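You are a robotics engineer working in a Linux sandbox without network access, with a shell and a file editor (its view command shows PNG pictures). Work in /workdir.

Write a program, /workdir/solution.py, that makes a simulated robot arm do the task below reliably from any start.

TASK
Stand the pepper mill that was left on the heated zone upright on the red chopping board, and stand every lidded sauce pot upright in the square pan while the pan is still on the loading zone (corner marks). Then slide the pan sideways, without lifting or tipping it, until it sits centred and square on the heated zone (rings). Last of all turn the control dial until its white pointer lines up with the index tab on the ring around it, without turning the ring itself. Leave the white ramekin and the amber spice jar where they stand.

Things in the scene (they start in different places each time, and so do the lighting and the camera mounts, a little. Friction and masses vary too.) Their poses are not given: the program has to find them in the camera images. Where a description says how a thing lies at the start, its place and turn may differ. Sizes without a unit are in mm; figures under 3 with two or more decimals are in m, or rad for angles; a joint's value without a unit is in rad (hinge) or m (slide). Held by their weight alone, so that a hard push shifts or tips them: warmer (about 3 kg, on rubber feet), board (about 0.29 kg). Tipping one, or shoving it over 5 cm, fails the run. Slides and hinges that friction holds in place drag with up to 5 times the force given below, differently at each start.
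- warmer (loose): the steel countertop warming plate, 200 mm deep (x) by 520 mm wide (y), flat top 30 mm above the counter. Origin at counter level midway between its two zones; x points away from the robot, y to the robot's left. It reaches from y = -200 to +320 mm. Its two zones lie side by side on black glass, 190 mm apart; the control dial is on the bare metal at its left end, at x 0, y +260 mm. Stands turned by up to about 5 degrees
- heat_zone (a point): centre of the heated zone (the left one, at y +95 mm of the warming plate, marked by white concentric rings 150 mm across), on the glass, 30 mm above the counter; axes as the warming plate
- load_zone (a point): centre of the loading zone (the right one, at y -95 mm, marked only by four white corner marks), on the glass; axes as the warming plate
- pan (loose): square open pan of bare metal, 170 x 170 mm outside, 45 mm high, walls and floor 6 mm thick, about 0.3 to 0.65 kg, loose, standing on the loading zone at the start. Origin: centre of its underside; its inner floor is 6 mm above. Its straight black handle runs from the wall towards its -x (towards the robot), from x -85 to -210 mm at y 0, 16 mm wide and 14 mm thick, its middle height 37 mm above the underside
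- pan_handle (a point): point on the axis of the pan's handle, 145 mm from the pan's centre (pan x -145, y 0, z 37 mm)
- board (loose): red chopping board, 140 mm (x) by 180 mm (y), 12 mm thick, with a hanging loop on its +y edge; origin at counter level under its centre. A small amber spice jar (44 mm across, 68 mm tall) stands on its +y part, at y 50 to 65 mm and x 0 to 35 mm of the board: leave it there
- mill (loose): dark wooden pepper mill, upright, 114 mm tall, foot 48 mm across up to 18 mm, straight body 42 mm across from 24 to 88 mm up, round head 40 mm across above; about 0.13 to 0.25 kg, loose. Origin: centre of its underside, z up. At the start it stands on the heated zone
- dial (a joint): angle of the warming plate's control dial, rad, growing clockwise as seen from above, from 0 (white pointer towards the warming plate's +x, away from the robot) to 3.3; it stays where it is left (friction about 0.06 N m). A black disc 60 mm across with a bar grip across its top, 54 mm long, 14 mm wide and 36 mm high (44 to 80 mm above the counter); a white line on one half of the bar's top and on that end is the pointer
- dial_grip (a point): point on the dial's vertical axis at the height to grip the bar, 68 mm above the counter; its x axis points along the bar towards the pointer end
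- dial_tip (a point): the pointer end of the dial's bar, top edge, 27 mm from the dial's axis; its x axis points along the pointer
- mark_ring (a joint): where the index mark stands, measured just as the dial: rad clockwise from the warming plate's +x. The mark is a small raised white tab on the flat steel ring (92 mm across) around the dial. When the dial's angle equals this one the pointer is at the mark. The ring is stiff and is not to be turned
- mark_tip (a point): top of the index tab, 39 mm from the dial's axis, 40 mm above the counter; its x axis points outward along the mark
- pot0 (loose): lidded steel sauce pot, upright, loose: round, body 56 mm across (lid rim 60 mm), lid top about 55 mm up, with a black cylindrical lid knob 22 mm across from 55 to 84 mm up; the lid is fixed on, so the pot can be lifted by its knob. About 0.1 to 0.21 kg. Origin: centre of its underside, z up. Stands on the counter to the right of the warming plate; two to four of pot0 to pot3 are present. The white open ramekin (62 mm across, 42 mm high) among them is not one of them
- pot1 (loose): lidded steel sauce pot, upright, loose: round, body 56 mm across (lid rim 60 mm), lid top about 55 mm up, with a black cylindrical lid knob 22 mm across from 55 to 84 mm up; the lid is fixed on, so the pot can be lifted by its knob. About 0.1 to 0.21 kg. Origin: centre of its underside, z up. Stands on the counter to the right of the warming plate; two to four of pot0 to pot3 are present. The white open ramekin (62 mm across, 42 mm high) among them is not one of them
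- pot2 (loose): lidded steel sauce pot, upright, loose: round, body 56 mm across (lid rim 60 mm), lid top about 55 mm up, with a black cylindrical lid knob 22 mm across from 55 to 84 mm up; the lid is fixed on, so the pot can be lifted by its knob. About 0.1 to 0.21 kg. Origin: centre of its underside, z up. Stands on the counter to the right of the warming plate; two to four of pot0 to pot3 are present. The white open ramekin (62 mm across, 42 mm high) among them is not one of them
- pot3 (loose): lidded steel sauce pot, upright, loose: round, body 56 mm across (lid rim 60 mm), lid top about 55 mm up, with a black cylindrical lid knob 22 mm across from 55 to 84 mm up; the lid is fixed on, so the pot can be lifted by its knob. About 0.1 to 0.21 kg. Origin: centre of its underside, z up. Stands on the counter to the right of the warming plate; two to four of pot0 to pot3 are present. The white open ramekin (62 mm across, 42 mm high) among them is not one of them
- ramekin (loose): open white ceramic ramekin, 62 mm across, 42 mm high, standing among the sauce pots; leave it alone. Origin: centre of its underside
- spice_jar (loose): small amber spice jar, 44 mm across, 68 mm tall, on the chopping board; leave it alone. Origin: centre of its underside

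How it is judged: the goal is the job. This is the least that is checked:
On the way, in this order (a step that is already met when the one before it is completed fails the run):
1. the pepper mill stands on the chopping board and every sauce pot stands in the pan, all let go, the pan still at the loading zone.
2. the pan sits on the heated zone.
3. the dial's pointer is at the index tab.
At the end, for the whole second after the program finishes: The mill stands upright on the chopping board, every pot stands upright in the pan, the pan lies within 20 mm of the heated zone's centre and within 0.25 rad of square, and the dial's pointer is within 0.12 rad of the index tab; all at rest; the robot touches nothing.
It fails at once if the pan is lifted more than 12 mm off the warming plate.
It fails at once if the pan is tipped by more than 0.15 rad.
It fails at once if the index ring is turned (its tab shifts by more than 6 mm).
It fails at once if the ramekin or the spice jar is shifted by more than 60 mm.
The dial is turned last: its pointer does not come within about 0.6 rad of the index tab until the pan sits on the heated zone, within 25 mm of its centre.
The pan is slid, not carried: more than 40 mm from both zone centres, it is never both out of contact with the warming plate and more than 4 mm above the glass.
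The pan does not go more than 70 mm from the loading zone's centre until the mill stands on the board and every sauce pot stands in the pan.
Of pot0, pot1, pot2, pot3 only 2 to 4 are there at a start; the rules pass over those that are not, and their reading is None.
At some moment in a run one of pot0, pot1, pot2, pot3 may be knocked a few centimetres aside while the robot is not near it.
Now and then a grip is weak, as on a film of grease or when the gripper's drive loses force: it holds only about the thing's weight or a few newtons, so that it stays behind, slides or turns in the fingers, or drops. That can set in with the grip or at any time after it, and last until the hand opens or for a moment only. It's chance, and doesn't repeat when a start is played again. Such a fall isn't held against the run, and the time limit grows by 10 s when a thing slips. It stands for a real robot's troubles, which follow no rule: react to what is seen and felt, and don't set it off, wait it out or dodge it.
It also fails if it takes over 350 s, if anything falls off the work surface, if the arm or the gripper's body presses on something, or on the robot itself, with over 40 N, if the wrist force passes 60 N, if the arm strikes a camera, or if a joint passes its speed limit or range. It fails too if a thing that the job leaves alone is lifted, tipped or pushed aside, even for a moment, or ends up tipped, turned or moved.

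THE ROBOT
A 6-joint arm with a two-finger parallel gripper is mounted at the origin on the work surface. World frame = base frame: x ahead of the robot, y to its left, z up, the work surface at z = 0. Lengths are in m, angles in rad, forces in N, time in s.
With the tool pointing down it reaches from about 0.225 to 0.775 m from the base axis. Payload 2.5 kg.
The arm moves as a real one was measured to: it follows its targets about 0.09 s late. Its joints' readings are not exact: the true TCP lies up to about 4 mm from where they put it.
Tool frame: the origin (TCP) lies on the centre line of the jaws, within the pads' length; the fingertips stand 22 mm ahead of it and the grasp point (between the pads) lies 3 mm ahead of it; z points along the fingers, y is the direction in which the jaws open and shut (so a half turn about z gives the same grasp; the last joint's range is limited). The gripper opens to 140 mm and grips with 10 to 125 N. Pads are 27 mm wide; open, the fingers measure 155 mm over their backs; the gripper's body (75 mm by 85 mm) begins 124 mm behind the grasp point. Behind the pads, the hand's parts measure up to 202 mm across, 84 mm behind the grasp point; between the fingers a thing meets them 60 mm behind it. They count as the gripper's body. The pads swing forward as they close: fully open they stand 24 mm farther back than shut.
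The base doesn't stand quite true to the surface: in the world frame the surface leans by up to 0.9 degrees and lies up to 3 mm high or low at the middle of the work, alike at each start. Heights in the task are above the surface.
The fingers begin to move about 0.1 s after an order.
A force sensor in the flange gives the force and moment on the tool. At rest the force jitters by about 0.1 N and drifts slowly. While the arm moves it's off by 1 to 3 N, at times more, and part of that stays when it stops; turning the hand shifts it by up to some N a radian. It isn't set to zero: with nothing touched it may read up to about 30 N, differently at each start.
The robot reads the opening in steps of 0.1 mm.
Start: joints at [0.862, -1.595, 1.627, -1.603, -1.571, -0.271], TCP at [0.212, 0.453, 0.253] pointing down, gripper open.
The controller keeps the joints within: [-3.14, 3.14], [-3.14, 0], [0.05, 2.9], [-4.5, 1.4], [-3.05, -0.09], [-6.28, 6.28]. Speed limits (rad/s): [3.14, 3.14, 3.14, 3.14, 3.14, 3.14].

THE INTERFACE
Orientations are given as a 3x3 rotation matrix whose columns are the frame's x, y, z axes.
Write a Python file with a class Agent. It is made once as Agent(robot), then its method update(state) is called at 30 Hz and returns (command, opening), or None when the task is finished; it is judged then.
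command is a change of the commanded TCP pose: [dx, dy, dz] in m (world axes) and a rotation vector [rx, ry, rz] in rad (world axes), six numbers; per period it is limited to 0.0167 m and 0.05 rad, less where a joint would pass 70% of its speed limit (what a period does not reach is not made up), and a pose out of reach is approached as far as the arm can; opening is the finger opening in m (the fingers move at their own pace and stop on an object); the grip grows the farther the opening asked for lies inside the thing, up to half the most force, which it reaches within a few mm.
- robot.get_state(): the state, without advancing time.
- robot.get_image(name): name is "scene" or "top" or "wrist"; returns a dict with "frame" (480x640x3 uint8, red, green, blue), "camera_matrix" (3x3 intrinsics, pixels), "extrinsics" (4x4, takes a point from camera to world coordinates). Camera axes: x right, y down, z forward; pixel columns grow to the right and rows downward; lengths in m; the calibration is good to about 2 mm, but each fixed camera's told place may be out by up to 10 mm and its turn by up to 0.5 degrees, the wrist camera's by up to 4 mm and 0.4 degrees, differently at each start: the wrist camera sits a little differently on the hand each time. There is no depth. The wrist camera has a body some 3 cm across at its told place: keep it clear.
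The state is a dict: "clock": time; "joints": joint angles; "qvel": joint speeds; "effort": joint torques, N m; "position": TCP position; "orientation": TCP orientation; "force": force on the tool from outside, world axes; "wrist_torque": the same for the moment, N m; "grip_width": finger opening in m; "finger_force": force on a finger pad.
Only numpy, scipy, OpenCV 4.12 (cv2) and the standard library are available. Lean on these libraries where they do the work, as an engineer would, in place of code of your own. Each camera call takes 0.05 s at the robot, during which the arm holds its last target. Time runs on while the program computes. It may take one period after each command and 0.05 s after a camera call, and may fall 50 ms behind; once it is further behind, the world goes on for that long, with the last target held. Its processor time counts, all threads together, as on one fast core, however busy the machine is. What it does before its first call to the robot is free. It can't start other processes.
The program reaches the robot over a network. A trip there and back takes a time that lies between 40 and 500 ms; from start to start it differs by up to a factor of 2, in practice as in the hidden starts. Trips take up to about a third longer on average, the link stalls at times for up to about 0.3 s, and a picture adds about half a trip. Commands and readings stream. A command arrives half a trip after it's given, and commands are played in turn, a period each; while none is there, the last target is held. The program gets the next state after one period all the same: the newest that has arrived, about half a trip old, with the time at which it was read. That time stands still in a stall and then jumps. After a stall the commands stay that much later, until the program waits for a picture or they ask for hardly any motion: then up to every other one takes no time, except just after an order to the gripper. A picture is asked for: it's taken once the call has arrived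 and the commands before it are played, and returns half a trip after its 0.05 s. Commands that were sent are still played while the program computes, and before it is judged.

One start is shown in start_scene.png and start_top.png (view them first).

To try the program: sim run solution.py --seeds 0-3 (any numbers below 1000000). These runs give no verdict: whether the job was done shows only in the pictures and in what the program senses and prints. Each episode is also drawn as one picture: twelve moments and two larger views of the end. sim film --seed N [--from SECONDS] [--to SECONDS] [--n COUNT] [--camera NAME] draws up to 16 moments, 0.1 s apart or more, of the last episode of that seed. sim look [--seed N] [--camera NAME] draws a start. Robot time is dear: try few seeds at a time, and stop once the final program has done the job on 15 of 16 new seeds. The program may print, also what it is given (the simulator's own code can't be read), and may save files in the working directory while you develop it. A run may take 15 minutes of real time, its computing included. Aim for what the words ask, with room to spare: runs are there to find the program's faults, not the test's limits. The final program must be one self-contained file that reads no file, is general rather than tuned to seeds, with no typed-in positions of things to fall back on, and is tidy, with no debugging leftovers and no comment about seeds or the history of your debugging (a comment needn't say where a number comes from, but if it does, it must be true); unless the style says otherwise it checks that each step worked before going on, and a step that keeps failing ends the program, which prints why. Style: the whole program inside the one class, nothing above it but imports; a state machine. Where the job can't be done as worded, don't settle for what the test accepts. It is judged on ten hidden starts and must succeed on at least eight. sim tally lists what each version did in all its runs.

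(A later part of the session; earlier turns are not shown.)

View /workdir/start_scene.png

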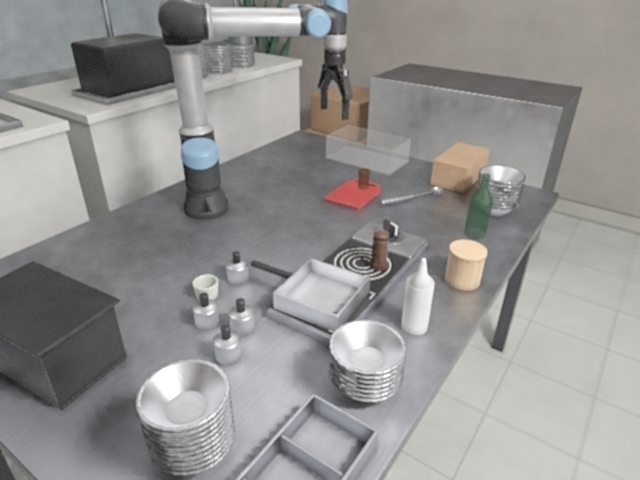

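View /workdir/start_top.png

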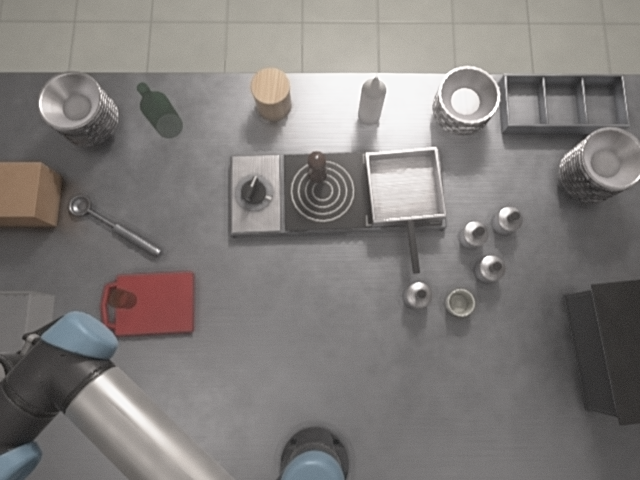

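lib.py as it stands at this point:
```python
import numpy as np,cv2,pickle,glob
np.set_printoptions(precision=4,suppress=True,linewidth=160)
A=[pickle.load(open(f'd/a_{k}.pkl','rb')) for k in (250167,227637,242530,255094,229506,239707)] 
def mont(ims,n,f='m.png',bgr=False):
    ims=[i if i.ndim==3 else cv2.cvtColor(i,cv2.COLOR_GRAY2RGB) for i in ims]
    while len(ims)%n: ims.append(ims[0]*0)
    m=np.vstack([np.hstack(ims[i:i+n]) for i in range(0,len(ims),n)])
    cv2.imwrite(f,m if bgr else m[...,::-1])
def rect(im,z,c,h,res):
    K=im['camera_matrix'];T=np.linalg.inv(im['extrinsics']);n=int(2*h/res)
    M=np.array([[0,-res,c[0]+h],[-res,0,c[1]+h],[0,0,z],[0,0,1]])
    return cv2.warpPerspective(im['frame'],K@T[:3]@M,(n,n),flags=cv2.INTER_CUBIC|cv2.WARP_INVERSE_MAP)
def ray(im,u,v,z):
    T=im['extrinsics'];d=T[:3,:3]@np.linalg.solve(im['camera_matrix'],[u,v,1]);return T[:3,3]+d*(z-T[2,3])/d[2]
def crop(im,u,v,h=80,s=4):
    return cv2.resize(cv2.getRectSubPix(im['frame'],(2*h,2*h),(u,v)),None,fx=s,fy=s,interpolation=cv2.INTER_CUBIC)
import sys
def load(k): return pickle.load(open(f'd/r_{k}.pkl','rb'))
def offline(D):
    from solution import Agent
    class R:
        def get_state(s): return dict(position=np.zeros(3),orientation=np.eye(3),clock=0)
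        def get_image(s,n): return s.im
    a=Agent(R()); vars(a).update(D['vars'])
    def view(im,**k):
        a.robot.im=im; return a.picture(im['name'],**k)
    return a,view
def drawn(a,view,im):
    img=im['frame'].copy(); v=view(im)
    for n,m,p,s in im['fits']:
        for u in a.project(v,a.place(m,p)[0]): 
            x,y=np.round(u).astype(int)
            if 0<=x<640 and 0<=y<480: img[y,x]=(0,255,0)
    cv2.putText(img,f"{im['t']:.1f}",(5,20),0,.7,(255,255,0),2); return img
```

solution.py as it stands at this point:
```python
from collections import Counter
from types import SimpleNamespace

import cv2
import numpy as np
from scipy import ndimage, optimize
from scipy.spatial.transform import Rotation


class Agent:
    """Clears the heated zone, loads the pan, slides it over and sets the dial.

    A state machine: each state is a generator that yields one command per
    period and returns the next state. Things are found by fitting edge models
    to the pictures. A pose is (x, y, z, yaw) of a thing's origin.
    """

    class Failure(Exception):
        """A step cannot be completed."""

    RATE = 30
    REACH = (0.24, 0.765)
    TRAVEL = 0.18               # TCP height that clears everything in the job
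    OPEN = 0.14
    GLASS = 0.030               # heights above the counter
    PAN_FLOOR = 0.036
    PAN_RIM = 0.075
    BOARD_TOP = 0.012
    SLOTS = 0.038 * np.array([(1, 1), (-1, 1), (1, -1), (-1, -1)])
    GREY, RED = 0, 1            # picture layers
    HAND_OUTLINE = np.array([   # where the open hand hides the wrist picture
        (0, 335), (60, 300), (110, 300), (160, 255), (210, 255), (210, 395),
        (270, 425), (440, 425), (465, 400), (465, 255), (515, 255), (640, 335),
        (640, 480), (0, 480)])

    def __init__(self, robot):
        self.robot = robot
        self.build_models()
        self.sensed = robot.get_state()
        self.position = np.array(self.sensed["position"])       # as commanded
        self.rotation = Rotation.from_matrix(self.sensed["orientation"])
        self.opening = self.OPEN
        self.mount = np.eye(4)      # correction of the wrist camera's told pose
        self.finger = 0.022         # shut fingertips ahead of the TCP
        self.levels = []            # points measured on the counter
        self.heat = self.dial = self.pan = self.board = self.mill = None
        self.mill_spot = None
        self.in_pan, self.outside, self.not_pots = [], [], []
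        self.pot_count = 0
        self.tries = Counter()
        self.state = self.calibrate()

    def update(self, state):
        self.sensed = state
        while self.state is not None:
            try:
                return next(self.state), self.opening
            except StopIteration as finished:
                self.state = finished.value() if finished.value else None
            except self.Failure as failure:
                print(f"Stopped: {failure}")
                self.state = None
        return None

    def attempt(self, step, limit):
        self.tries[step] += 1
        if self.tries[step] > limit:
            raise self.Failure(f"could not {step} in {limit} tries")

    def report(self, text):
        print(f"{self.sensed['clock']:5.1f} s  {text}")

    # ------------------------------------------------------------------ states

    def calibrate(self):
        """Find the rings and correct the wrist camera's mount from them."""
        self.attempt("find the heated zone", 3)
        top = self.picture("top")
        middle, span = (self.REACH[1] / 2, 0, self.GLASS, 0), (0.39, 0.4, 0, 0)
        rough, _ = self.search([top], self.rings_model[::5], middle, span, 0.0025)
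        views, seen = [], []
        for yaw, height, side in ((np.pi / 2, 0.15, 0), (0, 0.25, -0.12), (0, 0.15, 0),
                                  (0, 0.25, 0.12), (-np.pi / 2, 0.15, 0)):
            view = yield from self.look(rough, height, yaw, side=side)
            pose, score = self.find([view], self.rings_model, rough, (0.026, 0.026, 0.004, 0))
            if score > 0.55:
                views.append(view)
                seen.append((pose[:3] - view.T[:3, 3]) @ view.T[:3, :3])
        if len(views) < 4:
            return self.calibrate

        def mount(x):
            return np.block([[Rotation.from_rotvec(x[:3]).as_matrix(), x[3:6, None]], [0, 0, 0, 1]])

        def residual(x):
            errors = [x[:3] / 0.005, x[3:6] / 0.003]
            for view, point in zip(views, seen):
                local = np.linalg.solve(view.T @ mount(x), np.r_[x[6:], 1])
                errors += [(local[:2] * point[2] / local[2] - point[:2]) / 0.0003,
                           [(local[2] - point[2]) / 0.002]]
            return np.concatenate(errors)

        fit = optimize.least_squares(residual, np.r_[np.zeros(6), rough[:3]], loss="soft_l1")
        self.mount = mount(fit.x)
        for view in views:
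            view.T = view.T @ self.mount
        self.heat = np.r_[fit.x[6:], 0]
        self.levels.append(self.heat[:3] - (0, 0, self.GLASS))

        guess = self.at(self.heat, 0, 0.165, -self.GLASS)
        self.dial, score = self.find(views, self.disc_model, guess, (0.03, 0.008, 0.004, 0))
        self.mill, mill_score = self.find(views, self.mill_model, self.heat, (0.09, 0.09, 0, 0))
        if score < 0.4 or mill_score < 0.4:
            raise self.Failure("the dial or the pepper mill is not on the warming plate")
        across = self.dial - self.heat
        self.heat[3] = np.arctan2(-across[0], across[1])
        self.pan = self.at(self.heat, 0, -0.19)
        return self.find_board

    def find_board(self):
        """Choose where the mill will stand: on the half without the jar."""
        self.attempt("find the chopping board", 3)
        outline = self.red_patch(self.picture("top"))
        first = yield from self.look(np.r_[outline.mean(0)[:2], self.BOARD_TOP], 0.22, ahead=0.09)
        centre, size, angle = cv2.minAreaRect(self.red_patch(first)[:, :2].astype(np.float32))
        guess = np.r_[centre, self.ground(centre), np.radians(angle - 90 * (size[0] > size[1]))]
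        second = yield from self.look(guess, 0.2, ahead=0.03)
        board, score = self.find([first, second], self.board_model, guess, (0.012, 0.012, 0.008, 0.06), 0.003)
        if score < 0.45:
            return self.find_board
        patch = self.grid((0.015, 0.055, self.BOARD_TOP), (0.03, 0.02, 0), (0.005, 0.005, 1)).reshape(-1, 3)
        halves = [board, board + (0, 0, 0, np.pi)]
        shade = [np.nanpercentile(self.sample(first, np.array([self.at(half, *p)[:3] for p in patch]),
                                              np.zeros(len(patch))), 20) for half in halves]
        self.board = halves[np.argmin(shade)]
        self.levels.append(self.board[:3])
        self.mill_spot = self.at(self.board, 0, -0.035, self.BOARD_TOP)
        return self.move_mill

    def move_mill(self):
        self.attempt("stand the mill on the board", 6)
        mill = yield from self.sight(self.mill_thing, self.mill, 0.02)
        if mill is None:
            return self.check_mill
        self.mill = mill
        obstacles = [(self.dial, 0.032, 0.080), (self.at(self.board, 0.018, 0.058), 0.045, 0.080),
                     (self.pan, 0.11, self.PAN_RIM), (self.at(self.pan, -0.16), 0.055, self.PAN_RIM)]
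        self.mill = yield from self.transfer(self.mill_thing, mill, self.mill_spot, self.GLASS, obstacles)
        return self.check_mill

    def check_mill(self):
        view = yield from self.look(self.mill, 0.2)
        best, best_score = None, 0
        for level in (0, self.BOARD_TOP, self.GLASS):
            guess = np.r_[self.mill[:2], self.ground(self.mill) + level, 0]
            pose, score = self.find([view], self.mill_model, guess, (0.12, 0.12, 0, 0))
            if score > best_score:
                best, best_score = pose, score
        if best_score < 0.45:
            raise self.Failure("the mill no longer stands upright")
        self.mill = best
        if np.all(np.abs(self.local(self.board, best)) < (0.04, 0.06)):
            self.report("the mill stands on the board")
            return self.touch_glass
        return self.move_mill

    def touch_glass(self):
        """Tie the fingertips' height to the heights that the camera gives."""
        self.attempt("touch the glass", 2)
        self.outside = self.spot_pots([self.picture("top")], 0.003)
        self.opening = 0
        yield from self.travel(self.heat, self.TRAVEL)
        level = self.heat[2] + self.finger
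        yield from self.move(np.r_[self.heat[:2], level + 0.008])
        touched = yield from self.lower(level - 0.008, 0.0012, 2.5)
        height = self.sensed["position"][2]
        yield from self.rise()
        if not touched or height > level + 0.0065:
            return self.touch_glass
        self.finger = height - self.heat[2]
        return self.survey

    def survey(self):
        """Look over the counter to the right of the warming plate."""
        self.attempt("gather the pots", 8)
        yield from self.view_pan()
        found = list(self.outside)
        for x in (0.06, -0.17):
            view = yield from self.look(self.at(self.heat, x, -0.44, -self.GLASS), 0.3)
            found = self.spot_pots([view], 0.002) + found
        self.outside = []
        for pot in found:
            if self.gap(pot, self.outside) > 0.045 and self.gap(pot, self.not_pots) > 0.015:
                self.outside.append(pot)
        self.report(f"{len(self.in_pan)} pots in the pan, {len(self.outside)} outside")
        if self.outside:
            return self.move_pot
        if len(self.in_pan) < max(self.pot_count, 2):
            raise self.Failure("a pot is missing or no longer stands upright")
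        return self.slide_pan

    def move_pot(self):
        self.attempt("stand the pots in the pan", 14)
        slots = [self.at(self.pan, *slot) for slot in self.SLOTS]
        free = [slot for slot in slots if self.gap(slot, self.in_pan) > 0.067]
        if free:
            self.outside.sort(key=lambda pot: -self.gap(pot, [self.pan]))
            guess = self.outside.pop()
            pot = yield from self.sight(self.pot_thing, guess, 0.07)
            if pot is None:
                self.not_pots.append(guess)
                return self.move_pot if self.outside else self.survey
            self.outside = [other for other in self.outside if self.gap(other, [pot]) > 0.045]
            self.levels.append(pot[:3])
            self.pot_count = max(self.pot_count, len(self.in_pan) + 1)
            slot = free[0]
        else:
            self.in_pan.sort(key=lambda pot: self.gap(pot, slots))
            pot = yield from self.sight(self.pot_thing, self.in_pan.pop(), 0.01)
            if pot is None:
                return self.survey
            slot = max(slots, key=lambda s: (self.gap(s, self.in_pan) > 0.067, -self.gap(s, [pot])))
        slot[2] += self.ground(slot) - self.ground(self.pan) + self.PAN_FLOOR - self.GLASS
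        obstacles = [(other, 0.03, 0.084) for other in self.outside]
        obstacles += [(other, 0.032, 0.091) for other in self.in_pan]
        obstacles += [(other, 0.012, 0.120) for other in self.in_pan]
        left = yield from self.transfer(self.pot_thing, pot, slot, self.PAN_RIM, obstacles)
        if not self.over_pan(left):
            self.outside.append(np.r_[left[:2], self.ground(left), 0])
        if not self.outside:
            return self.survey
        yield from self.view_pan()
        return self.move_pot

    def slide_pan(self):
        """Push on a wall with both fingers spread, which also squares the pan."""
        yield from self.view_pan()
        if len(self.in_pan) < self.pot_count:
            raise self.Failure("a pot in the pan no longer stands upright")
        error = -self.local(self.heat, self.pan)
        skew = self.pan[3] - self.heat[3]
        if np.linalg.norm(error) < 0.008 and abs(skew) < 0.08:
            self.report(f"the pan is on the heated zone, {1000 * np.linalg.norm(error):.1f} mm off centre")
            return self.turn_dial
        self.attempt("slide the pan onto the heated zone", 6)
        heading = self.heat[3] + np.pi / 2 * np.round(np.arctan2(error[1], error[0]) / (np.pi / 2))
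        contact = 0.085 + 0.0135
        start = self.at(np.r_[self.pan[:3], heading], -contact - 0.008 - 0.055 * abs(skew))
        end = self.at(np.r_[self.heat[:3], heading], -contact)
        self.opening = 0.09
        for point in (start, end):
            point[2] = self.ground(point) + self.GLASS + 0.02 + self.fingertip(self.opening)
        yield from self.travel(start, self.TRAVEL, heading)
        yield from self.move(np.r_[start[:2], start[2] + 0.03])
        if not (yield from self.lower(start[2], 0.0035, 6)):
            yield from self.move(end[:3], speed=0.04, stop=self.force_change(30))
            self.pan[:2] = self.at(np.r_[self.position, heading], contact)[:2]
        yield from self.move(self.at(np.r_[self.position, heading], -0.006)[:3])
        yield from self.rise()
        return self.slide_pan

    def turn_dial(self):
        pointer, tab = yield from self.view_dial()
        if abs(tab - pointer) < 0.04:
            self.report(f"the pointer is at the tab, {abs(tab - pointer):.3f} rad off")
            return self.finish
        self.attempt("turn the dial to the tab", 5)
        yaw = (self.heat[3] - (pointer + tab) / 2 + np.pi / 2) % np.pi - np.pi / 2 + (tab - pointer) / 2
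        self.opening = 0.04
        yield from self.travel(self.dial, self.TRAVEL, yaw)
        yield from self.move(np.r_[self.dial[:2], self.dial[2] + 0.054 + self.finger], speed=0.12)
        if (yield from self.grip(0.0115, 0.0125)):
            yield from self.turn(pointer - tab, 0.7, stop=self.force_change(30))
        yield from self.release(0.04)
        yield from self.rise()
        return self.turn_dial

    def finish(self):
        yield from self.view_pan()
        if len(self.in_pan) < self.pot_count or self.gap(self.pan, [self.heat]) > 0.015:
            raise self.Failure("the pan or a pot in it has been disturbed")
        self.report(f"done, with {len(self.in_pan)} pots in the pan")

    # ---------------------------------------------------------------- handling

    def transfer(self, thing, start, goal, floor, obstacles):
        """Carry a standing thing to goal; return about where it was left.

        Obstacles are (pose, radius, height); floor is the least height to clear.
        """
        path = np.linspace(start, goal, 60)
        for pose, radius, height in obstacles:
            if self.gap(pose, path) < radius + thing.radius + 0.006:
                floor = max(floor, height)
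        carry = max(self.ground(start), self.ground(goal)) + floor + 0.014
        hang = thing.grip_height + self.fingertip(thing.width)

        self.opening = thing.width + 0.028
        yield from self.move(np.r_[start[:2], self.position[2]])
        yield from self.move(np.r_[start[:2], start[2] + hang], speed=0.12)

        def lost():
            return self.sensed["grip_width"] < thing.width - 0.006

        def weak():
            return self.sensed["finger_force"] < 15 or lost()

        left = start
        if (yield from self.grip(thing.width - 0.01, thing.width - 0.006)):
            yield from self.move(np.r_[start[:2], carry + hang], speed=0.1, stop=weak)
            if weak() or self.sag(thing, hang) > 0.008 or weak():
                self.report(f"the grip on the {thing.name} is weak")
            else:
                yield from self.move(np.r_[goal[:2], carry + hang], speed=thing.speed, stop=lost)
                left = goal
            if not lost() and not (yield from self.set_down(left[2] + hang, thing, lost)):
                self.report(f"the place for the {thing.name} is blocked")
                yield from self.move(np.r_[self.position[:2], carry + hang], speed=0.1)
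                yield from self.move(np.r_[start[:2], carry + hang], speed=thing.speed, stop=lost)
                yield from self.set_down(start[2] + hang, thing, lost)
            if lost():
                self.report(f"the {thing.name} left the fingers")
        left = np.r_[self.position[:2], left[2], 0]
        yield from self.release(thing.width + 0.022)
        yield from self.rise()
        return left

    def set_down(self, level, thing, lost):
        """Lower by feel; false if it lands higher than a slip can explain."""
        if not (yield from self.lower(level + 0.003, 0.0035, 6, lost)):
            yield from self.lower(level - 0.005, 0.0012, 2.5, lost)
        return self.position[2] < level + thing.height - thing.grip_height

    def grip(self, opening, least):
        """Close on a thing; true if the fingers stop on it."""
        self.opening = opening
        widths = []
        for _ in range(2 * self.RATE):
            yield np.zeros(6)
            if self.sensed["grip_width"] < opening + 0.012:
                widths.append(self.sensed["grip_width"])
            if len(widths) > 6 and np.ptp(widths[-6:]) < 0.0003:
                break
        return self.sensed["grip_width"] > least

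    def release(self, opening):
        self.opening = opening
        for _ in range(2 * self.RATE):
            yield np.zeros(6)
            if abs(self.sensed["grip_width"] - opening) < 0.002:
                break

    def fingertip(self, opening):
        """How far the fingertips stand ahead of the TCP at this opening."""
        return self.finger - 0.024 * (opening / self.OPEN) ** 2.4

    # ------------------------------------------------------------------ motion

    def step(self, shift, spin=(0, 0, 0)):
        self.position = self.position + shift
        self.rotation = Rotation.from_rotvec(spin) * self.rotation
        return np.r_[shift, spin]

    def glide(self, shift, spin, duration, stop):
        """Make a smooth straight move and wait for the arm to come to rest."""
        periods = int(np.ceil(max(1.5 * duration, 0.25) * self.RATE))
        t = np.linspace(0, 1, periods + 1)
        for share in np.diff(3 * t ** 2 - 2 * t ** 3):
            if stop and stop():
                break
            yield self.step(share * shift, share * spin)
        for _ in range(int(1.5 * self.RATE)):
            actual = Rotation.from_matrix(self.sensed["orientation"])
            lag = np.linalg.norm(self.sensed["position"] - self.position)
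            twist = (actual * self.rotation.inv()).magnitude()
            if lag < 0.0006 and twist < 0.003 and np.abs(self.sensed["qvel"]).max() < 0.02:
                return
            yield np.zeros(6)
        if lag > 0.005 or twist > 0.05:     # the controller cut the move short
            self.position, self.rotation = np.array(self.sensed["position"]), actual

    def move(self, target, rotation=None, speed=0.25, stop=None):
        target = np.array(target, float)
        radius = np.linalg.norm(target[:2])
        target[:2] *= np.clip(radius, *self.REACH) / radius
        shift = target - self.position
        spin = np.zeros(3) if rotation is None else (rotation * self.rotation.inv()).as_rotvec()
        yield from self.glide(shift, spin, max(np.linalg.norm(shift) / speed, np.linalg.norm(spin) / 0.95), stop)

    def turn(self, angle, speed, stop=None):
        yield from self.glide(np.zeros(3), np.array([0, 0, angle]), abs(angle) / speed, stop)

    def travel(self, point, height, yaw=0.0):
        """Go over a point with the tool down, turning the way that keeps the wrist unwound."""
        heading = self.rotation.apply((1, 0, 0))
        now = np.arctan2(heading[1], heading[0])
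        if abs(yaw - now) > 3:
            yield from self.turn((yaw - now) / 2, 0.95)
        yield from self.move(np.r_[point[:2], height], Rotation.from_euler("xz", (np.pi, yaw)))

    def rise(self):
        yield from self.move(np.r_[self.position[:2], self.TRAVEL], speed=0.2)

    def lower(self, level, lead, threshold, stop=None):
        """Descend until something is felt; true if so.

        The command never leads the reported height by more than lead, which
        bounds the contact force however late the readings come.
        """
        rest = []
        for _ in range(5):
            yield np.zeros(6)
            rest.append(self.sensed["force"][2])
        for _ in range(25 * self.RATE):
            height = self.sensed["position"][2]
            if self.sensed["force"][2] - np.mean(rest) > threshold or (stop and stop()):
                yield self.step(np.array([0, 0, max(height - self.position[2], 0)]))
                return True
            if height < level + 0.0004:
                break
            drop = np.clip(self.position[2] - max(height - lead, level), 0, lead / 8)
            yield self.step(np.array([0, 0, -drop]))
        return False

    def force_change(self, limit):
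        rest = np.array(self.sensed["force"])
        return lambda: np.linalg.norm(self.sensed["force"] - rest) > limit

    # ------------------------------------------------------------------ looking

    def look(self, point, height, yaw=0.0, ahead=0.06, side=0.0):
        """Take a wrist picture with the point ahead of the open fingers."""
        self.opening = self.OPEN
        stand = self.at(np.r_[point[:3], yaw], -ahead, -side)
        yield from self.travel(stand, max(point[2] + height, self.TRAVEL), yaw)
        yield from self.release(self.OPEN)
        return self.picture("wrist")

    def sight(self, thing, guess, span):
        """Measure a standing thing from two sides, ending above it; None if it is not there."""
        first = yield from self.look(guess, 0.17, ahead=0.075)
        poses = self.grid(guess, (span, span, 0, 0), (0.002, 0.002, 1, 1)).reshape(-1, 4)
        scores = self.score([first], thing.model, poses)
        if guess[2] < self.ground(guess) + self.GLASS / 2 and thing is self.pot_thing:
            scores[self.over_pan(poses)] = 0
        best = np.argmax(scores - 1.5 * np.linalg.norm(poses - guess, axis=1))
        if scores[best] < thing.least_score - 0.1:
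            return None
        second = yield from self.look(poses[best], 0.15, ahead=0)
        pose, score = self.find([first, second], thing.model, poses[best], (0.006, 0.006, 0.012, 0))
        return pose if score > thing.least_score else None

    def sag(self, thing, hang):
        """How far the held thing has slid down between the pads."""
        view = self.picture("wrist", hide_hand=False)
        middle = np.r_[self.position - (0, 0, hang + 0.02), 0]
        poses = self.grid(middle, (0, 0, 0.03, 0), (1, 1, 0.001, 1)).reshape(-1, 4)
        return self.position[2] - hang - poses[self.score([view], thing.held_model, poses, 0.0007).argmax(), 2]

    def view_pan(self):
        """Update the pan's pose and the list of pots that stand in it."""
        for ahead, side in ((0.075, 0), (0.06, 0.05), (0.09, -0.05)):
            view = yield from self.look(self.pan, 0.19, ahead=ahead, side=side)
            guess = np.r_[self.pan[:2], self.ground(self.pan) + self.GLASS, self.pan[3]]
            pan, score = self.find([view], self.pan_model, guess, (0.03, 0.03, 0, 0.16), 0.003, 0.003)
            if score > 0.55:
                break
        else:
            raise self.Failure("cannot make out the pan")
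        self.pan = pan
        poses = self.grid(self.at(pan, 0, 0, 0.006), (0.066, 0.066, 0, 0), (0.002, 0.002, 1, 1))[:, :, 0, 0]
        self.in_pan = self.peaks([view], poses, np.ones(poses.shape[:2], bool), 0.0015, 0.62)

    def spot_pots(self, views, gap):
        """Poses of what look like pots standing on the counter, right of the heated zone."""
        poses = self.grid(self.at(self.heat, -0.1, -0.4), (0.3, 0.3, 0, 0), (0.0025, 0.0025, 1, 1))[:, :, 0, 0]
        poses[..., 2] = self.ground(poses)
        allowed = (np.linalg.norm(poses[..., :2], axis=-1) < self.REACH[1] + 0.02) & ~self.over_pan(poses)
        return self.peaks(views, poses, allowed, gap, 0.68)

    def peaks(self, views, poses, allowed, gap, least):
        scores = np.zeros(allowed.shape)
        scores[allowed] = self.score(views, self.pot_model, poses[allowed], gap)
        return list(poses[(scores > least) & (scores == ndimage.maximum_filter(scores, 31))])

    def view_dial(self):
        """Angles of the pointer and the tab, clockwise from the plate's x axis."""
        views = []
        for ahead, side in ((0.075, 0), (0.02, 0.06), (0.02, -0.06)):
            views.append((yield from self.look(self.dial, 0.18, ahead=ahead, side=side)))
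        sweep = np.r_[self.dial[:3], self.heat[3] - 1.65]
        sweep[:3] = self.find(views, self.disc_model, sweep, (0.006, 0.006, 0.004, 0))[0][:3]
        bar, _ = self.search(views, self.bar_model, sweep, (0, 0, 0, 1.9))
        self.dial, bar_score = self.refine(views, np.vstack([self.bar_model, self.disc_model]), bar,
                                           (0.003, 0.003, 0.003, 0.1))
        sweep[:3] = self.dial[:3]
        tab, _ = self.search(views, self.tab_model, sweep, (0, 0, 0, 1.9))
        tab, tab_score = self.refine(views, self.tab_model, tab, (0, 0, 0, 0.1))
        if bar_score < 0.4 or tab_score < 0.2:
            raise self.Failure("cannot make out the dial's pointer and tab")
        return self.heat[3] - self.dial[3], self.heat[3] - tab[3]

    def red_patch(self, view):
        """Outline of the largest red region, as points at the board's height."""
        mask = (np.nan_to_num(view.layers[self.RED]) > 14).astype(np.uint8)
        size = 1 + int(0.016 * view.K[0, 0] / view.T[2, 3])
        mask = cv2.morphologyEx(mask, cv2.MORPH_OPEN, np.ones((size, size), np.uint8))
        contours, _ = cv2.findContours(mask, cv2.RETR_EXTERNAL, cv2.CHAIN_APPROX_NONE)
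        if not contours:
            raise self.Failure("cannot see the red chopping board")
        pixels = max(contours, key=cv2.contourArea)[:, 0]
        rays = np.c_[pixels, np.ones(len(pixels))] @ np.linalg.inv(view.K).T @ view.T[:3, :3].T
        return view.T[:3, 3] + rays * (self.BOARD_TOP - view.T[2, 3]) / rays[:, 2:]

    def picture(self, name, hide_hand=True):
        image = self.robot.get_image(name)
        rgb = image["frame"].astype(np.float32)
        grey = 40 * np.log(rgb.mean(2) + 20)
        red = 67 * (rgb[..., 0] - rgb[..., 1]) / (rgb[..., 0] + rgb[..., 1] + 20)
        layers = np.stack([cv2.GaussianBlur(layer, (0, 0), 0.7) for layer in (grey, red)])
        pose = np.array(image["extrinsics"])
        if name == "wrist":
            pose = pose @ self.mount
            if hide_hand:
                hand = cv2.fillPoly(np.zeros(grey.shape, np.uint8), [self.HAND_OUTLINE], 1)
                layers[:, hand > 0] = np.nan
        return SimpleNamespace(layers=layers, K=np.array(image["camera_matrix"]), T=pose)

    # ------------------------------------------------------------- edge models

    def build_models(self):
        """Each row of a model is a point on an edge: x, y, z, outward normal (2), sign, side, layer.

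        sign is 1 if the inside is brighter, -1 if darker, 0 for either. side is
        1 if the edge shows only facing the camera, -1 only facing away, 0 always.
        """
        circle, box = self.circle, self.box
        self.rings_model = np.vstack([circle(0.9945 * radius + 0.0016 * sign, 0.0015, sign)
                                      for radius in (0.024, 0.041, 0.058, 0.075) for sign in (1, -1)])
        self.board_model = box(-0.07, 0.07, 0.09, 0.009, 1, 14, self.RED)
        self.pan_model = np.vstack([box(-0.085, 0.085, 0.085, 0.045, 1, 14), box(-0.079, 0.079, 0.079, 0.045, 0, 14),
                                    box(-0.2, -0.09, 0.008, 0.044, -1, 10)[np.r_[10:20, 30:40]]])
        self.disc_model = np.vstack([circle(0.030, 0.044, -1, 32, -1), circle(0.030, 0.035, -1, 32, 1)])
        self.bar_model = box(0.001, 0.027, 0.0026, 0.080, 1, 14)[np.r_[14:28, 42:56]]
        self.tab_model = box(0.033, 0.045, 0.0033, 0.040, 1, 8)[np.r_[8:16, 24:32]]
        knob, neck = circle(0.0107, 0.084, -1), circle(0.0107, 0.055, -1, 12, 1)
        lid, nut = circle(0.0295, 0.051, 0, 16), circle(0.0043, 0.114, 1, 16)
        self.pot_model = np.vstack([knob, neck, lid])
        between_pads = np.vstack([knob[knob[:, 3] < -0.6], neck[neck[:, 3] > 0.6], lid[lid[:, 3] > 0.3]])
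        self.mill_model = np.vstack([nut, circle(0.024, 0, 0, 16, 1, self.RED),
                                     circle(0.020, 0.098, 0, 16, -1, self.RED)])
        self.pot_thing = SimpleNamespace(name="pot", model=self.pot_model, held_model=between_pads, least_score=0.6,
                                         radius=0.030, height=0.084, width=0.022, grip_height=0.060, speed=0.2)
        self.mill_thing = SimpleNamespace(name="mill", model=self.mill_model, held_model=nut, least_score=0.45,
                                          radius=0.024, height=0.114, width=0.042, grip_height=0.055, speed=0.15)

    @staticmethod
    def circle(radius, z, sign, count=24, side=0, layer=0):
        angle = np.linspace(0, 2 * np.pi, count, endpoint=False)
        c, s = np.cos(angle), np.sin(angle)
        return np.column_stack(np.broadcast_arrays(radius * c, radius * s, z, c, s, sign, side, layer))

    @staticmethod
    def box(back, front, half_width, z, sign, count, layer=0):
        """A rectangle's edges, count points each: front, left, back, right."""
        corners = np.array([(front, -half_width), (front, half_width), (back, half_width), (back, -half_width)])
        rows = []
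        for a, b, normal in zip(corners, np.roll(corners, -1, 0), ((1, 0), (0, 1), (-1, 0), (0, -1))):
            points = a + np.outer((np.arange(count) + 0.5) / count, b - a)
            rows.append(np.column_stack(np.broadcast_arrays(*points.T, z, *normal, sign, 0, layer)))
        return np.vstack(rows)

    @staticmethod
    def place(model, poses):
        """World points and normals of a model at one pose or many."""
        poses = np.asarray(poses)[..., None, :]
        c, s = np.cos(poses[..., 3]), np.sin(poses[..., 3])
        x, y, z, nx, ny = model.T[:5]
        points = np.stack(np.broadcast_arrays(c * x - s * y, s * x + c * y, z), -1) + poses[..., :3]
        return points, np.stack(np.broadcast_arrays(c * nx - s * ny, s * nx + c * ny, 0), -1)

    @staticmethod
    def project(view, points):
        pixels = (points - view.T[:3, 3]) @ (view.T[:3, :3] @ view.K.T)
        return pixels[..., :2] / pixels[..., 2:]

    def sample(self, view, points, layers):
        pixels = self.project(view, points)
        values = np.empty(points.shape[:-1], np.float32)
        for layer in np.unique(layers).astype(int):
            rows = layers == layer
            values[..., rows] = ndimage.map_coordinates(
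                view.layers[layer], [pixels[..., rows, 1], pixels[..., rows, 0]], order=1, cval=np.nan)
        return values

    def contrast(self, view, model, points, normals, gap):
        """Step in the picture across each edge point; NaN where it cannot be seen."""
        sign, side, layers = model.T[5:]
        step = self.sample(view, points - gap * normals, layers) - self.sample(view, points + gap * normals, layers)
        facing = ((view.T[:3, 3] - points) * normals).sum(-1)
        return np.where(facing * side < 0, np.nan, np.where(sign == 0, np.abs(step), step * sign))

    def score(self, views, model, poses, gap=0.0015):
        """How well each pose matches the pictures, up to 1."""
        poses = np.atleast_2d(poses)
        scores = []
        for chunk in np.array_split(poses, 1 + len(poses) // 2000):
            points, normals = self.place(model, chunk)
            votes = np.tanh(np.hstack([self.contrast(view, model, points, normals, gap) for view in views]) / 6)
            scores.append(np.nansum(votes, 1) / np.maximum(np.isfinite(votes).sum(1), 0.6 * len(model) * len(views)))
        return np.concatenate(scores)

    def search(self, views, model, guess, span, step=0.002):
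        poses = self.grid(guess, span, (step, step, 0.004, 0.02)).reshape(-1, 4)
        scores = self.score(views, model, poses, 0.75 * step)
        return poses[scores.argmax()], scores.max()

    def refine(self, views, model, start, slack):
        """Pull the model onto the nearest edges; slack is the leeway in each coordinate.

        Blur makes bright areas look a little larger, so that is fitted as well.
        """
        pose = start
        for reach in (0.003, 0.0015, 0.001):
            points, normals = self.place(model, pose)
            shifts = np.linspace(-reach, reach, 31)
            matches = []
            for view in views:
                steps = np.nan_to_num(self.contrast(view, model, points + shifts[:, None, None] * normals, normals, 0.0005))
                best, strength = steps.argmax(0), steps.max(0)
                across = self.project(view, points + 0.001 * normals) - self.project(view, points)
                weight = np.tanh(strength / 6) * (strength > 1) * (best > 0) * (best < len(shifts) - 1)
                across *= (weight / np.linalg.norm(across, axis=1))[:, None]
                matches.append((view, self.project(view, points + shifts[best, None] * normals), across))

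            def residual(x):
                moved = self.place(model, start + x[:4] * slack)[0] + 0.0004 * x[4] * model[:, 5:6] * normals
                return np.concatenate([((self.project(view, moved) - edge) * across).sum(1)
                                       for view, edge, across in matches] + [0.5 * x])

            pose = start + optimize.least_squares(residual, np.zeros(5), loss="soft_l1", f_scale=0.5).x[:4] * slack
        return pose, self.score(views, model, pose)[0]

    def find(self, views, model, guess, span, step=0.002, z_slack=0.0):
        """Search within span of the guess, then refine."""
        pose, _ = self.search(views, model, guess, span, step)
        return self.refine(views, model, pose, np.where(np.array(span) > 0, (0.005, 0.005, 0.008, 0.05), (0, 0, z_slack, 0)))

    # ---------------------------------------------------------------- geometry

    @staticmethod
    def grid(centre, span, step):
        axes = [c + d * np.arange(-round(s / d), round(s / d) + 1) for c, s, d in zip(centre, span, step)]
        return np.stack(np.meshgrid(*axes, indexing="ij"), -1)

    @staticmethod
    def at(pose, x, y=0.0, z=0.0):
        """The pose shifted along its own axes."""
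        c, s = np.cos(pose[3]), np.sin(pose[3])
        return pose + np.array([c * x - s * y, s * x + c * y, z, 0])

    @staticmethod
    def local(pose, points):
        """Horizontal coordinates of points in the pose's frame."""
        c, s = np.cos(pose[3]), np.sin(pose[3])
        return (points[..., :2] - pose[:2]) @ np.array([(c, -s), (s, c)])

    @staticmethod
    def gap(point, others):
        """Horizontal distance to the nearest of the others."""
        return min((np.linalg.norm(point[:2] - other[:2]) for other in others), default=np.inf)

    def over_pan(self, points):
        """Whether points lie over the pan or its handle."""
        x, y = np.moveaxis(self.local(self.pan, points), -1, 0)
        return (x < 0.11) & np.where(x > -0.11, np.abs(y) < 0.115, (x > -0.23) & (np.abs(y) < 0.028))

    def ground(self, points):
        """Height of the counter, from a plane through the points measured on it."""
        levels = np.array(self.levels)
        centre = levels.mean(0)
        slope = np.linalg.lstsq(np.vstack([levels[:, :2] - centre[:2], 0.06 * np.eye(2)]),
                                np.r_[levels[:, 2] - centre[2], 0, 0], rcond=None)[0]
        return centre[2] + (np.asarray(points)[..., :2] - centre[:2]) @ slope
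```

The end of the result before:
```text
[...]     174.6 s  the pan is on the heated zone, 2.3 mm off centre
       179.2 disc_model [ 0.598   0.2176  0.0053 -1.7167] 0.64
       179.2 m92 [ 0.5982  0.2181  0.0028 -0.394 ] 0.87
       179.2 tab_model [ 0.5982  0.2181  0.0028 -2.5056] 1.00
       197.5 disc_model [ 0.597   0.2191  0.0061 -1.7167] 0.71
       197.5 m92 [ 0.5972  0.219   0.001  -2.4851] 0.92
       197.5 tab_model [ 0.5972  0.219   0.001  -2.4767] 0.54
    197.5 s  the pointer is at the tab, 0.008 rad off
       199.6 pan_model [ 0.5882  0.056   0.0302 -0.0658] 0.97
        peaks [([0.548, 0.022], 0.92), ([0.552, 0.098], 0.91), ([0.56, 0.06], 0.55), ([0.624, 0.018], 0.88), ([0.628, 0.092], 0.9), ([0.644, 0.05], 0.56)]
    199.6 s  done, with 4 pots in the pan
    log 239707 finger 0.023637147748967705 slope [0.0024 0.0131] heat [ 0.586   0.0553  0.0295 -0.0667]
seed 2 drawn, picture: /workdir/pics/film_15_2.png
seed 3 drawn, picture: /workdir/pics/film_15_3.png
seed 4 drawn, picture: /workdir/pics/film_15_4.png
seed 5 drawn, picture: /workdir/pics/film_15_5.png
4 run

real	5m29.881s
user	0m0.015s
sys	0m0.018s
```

```bash
cd /workdir; python3 - <<'E'
s=open('solution.py').read()
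def rep(a,b,n=1):
    global s
    assert s.count(a)==n,(a,s.count(a)); s=s.replace(a,b)
def block(a,b,new):
    global s
    i=s.index(a);j=s.index(b,i); s=s[:i]+new+s[j:]
block("    def check_mill","    def touch_glass",'''    def check_mill(self):
        mill = yield from self.sight(self.mill_thing, self.mill, 0.1)
        if mill is None:
            raise self.Failure("the mill no longer stands upright")
        self.mill = mill
        if np.all(np.abs(self.local(self.board, mill)) < (0.04, 0.06)):
            self.report("the mill stands on the board")
            return self.touch_glass
        return self.move_mill

''')
rep("self.outside = self.spot_pots([self.picture(\"top\")], 0.003)","self.outside = self.spot_pots(self.picture(\"top\"), 0.003)")
rep("level + 0.008])","level + 0.010])");rep("level + 0.0065","level + 0.0085")
block("    def survey","    def slide_pan",'''    def survey(self):
        """Look over the counter to the right of the warming plate."""
        self.attempt("gather the pots", 8)
        if self.tries["gather the pots"] == 1:
            yield from self.view_pan()
        found = self.outside
        for x in (0.06, -0.17):
            view = yield from self.look(self.at(self.heat, x, -0.44, -self.GLASS), 0.3)
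            found = self.spot_pots(view, 0.002) + found
        doubtful = [pot for pot in found if sum(self.gap(pot, [miss]) < 0.02 for miss in self.misses) < 2]
        self.outside = self.distinct(doubtful)
        self.report(f"{len(self.in_pan)} pots in the pan, {len(self.outside)} seen outside")
        if self.outside:
            return self.move_pot
        if len(self.in_pan) < max(self.pot_count, 2):
            raise self.Failure("a pot is missing or no longer stands upright")
        return self.slide_pan

    def move_pot(self):
        """Take the pot nearest to the pan to the farthest free corner."""
        self.attempt("stand the pots in the pan", 14)
        self.outside.sort(key=lambda pot: -self.gap(pot, [self.pan]))
        guess = self.outside.pop()
        pot = yield from self.sight(self.pot_thing, guess, 0.07)
        if pot is None:
            self.misses.append(guess)
            return self.move_pot if self.outside else self.survey
        self.outside = self.distinct([pot] + self.outside)[1:]
        self.levels.append(pot[:3] - (0, 0, self.support(pot) - self.ground(pot)))
        free = self.free_slots()
        if not free:
            self.outside.append(pot)
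            return self.tidy_pan
        self.pot_count = max(self.pot_count, len(self.in_pan) + 1)
        yield from self.carry_pot(pot, free[0])
        return self.check_pan

    def tidy_pan(self):
        """Make room by moving the worst placed pot into a corner."""
        self.attempt("make room in the pan", 4)
        slots = [self.at(self.pan, *slot) for slot in self.SLOTS]
        self.in_pan.sort(key=lambda pot: self.gap(pot, slots))
        pot = yield from self.sight(self.pot_thing, self.in_pan.pop(), 0.01)
        if pot is not None and self.free_slots():
            yield from self.carry_pot(pot, min(self.free_slots(), key=lambda slot: self.gap(slot, [pot])))
        return self.check_pan

    def check_pan(self):
        yield from self.view_pan()
        if len(self.in_pan) == len(self.SLOTS):
            return self.slide_pan
        return self.move_pot if self.outside else self.survey

''')
rep("self.in_pan, self.outside, self.not_pots = [], [], []","self.in_pan, self.outside, self.misses = [], [], []")
rep('''    def transfer(self''','''    def free_slots(self):
        slots = [self.at(self.pan, *slot, self.PAN_FLOOR - self.GLASS) for slot in self.SLOTS]
        return [slot for slot in slots if self.gap(slot, self.in_pan) > 0.066]

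    def carry_pot(self, pot, slot):
        obstacles = [(other, 0.030, 0.084) for other in self.outside]
        obstacles += [(other, 0.030, 0.091) for other in self.in_pan]
        obstacles += [(other, 0.012, 0.120) for other in self.in_pan]
        left = yield from self.transfer(self.pot_thing, pot, slot, self.PAN_RIM, obstacles)
        if not self.over_pan(left):
            self.outside.append(left)

    def transfer(self''')
rep("self.sag(thing, hang) > 0.008","self.sag(thing, hang) > 0.005")
block("        first = yield from self.look(guess, 0.17","        best = np.argmax",'''        first = yield from self.look(np.r_[guess[:2], self.support(guess)], 0.17, ahead=0.075)
        poses = self.grid(guess, (span, span, 0, 0), (0.002, 0.002, 1, 1)).reshape(-1, 4)
        poses[:, 2] = self.support(poses)
        scores = self.score([first], thing.model, poses)
        if thing is self.pot_thing:
            scores[self.over_pan(poses) != self.over_pan(guess)] = 0
''')
block("        poses = self.grid(self.at(pan, 0, 0, 0.006)","    def view_dial",'''        spots = self.grid((0, 0), (0.054, 0.054), (0.002, 0.002)).reshape(-1, 2)
        self.in_pan = self.best_pots(view, np.array([self.at(pan, *spot, 0.006) for spot in spots]), 0.0015)

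    def spot_pots(self, view, gap):
        """Poses of what look like pots standing outside the pan, right of the heated zone."""
        poses = self.grid(self.at(self.heat, -0.1, -0.4), (0.3, 0.3, 0, 0), (0.0025, 0.0025, 1, 1)).reshape(-1, 4)
        poses[:, 2] = self.support(poses)
        reachable = np.linalg.norm(poses[:, :2], axis=1) < self.REACH[1] + 0.02
        return self.best_pots(view, poses[reachable & ~self.over_pan(poses)], gap)

    def best_pots(self, view, poses, gap):
        scores = self.score([view], self.pot_model, poses, gap)
        order = np.argsort(-scores)
        return self.distinct(poses[order[scores[order] > self.pot_thing.least_score]])

    def distinct(self, pots):
        """Drop each sighting that overlaps an earlier one."""
        kept = []
        for pot in pots:
            if self.gap(pot, kept) > 0.05:
                kept.append(pot)
        return kept

''')
rep("least_score=0.6,","least_score=0.68,")
rep('''        tab, _ = self.search(views, self.tab_model, sweep, (0, 0, 0, 1.9))
        tab, tab_score = self.refine(views, self.tab_model, tab, (0, 0, 0, 0.1))
        if bar_score < 0.4 or tab_score < 0.2:
            raise self.Failure("cannot make out the dial's pointer and tab")
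        return self.heat[3] - self.dial[3], self.heat[3] - tab[3]
''','''        if bar_score < 0.4:
            raise self.Failure("cannot make out the dial's pointer")
        if self.tab is None:        # measured once: near the tab the pointer partly hides it
            tab, _ = self.search(views, self.tab_model, sweep, (0, 0, 0, 1.9))
            self.tab, tab_score = self.refine(views, self.tab_model, tab, (0, 0, 0, 0.1))
            if tab_score < 0.2:
                raise self.Failure("cannot make out the index tab")
        return self.heat[3] - self.dial[3], self.heat[3] - self.tab[3]
''')
rep("self.mill_spot = None","self.mill_spot = self.tab = None")
rep('''    def ground(self''','''    def support(self, points):
        """Height of whatever a thing would stand on: counter, board, warming plate or pan."""
        def within(pose, half):
            return np.all(np.abs(self.local(pose, points)) < half, axis=-1)

        return self.ground(points) + np.select(
            [within(self.pan, 0.079), within(self.at(self.heat, 0, -0.035), (0.1, 0.26)), within(self.board, (0.07, 0.09))],
            [self.PAN_FLOOR, self.GLASS, self.BOARD_TOP])

    def ground(self''')
open('solution.py','w').write(s)

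s=open('devtail.txt').read()
block("    def peaks","    def lower",'''    def best_pots(s,view,poses,gap):
        sc=s.score([view],s.pot_model,poses,gap); o=np.argsort(-sc); c=s.distinct(poses[o[sc[o]>0.56]]); sc=[s.score([view],s.pot_model,p,gap)[0] for p in c]
        if s.V or any(0.6<x<0.77 for x in sc): print('    peaks',round(s.sensed['clock'],1),[(p[:2].round(3).tolist(),round(float(x),2)) for p,x in zip(c,sc)])
        s.robot.log[-1]['fits']+=[('peak',s.pot_model,p,x) for p,x in zip(c,sc) if x>.68]
        return [p for p,x in zip(c,sc) if x>s.pot_thing.least_score]
''')
rep("dict(im,name=n,","dict(im,frame=cv2.imencode('.jpg',im['frame'],[1,93])[1],name=n,")
rep("V=1","V=0")
rep("        if s.V: print(f\"   {s","        if s.V or (sc<0.7 and model is not s.disc_model): print(f\"   {s")
open('devtail.txt','w').write(s)
s=open('lib.py').read()
rep("def load(k): return pickle.load(open(f'd/r_{k}.pkl','rb'))","""def load(k):
    D=pickle.load(open(f'd/r_{k}.pkl','rb'))
    for i in D['log']:
        if i['frame'].ndim<3: i['frame']=cv2.imdecode(i['frame'],1)
    return D""")
open('lib.py','w').write(s)
E
cat solution.py devtail.txt > dev.py; time sim run dev.py --seeds 6-13 | cut -c1-190
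```

```text
seed 6: ran (179.42 s, 3.67 s of it while the program computed)
  peaks (forces smoothed over 0.04 s; joint_speed as a share of its limit): {'wrist_N': 17.35, 'joint_speed': 0.37}
  printed:
     51.3 s  the mill stands on the board
     70.3 s  0 pots in the pan, 2 seen outside
    124.1 s  2 pots in the pan, 0 seen outside
    149.1 s  the pan is on the heated zone, 3.3 mm off centre
    174.8 s  the pointer is at the tab, 0.028 rad off
    177.3 s  done, with 2 pots in the pan
    log 265083 finger 0.01955166222932938 slope [0.0093 0.0131] heat [ 0.5605  0.0097  0.0331 -0.0394]
seed 7: ran (193.0 s, 3.2 s of it while the program computed)
  peaks (forces smoothed over 0.04 s; joint_speed as a share of its limit): {'wrist_N': 14.37, 'joint_speed': 0.36}
  printed:
     41.5 s  the mill stands on the board
        peaks 41.5 [([0.361, -0.228], 0.9), ([0.404, -0.39], 0.89), ([0.476, -0.43], 0.89), ([0.474, -0.295], 0.87), ([0.334, -0.463], 0.66)]
        peaks 55.8 [([0.479, -0.43], 0.8), ([0.424, -0.393], 0.69)]
     58.2 s  0 pots in the pan, 4 seen outside
    165.6 s  the pan is on the heated zone, 1.6 mm off centre
    188.7 s  the pointer is at the tab, 0.019 rad off
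    191.0 s  done, with 4 pots in the pan
    log 223492 finger 0.022066249561828084 slope [0.0045 0.0113] heat [ 0.6157 -0.0058  0.0305  0.0822]
seed 8: ran (201.63 s, 3.51 s of it while the program computed)
  peaks (forces smoothed over 0.04 s; joint_speed as a share of its limit): {'wrist_N': 14.71, 'joint_speed': 0.36}
  printed:
     47.4 s  the mill stands on the board
        peaks 47.4 [([0.592, -0.269], 0.89), ([0.38, -0.356], 0.87), ([0.485, -0.511], 0.87), ([0.51, -0.349], 0.85), ([0.332, -0.276], 0.68)]
     64.3 s  0 pots in the pan, 5 seen outside
    174.1 s  the pan is on the heated zone, 3.3 mm off centre
    197.4 s  the pointer is at the tab, 0.013 rad off
    199.6 s  done, with 4 pots in the pan
    log 261581 finger 0.021327196182740635 slope [0.0045 0.0123] heat [0.5917 0.0682 0.032  0.0509]
seed 9: ran (153.43 s, 3.6 s of it while the program computed)
  peaks (forces smoothed over 0.04 s; joint_speed as a share of its limit): {'wrist_N': 16.36, 'joint_speed': 0.36}
  printed:
       15.2 mill_model [0.5124 0.0581 0.0315 0.    ] 0.68
     39.6 s  the mill stands on the board
        peaks 55.9 [([0.443, -0.425], 0.84), ([0.358, -0.3], 0.77), ([0.561, -0.348], 0.59)]
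     55.9 s  0 pots in the pan, 2 seen outside
    101.9 s  2 pots in the pan, 0 seen outside
    125.5 s  the pan is on the heated zone, 3.3 mm off centre
    149.2 s  the pointer is at the tab, 0.002 rad off
    151.5 s  done, with 2 pots in the pan
    log 242583 finger 0.021212286633480383 slope [0.0033 0.0128] heat [0.5658 0.0165 0.0315 0.0801]
seed 10: ran (194.19 s, 4.04 s of it while the program computed)
  peaks (forces smoothed over 0.04 s; joint_speed as a share of its limit): {'wrist_N': 27.97, 'joint_speed': 0.36}
  printed:
     42.7 s  the mill stands on the board
        peaks 57.3 [([0.6, -0.404], 0.79), ([0.45, -0.369], 0.63)]
     60.0 s  0 pots in the pan, 2 seen outside
        sag 0.005
     96.3 s  the grip on the pot is weak
    140.0 s  2 pots in the pan, 0 seen outside
    165.6 s  the pan is on the heated zone, 0.8 mm off centre
    189.5 s  the pointer is at the tab, 0.017 rad off
    192.0 s  done, with 2 pots in the pan
    log 266776 finger 0.02334263118856001 slope [0.0051 0.0147] heat [0.5879 0.2141 0.0318 0.0063]
seed 11: ran (167.22 s, 3.61 s of it while the program computed)
  peaks (forces smoothed over 0.04 s; joint_speed as a share of its limit): {'wrist_N': 14.04, 'joint_speed': 0.36}
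  printed:
     39.6 s  the mill stands on the board
        peaks 39.6 [([0.371, -0.282], 0.89), ([0.493, -0.392], 0.84), ([0.531, -0.469], 0.84), ([0.636, -0.404], 0.61), ([0.508, -0.224], 0.59)]
     54.6 s  0 pots in the pan, 3 seen outside
    117.1 s  3 pots in the pan, 0 seen outside
    139.4 s  the pan is on the heated zone, 3.2 mm off centre
    163.0 s  the pointer is at the tab, 0.019 rad off
    165.3 s  done, with 3 pots in the pan
    log 234442 finger 0.02424960642065347 slope [0.0033 0.0135] heat [ 0.636   0.0051  0.0285 -0.0702]
seed 12: ran (183.09 s, 3.85 s of it while the program computed)
  peaks (forces smoothed over 0.04 s; joint_speed as a share of its limit): {'wrist_N': 20.71, 'joint_speed': 0.37}
  printed:
     40.7 s  the mill stands on the board
        peaks 40.7 [([0.317, -0.283], 0.92), ([0.402, -0.366], 0.89), ([0.537, -0.363], 0.86), ([0.462, -0.408], 0.7), ([0.387, -0.316], 0.58), ([0.519, -0.316], 0.57)]
        peaks 56.3 [([0.544, -0.371], 0.88), ([0.412, -0.373], 0.86), ([0.472, -0.418], 0.62)]
        peaks 58.7 [([0.407, -0.373], 0.93), ([0.322, -0.293], 0.8), ([0.477, -0.416], 0.65)]
     58.7 s  0 pots in the pan, 4 seen outside
        peaks 129.3 [([0.469, -0.418], 0.61)]
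        peaks 131.9 [([0.477, -0.416], 0.64)]
    131.9 s  3 pots in the pan, 0 seen outside
    155.8 s  the pan is on the heated zone, 3.0 mm off centre
    178.8 s  the pointer is at the tab, 0.010 rad off
    181.0 s  done, with 3 pots in the pan
    log 247221 finger 0.018856526761230556 slope [0.0063 0.0103] heat [0.5516 0.0522 0.0342 0.0068]
seed 13: ran (168.29 s, 3.62 s of it while the program computed)
  peaks (forces smoothed over 0.04 s; joint_speed as a share of its limit): {'wrist_N': 14.84, 'joint_speed': 0.36}
  printed:
     46.2 s  the mill stands on the board
     65.0 s  0 pots in the pan, 2 seen outside
    115.2 s  2 pots in the pan, 0 seen outside
    140.3 s  the pan is on the heated zone, 2.7 mm off centre
    163.7 s  the pointer is at the tab, 0.002 rad off
    166.1 s  done, with 2 pots in the pan
    log 263900 finger 0.020353956066032415 slope [-0.0036  0.0167] heat [ 0.6014 -0.0111  0.0321 -0.0476]
seed 6 drawn, picture: /workdir/pics/film_23_6.png
seed 7 drawn, picture: /workdir/pics/film_23_7.png
seed 8 drawn, picture: /workdir/pics/film_23_8.png
seed 9 drawn, picture: /workdir/pics/film_23_9.png
seed 10 drawn, picture: /workdir/pics/film_23_10.png
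seed 11 drawn, picture: /workdir/pics/film_23_11.png
seed 12 drawn, picture: /workdir/pics/film_23_12.png
seed 13 drawn, picture: /workdir/pics/film_23_13.png
8 run

real	5m38.471s
user	0m0.024s
sys	0m0.011s
```

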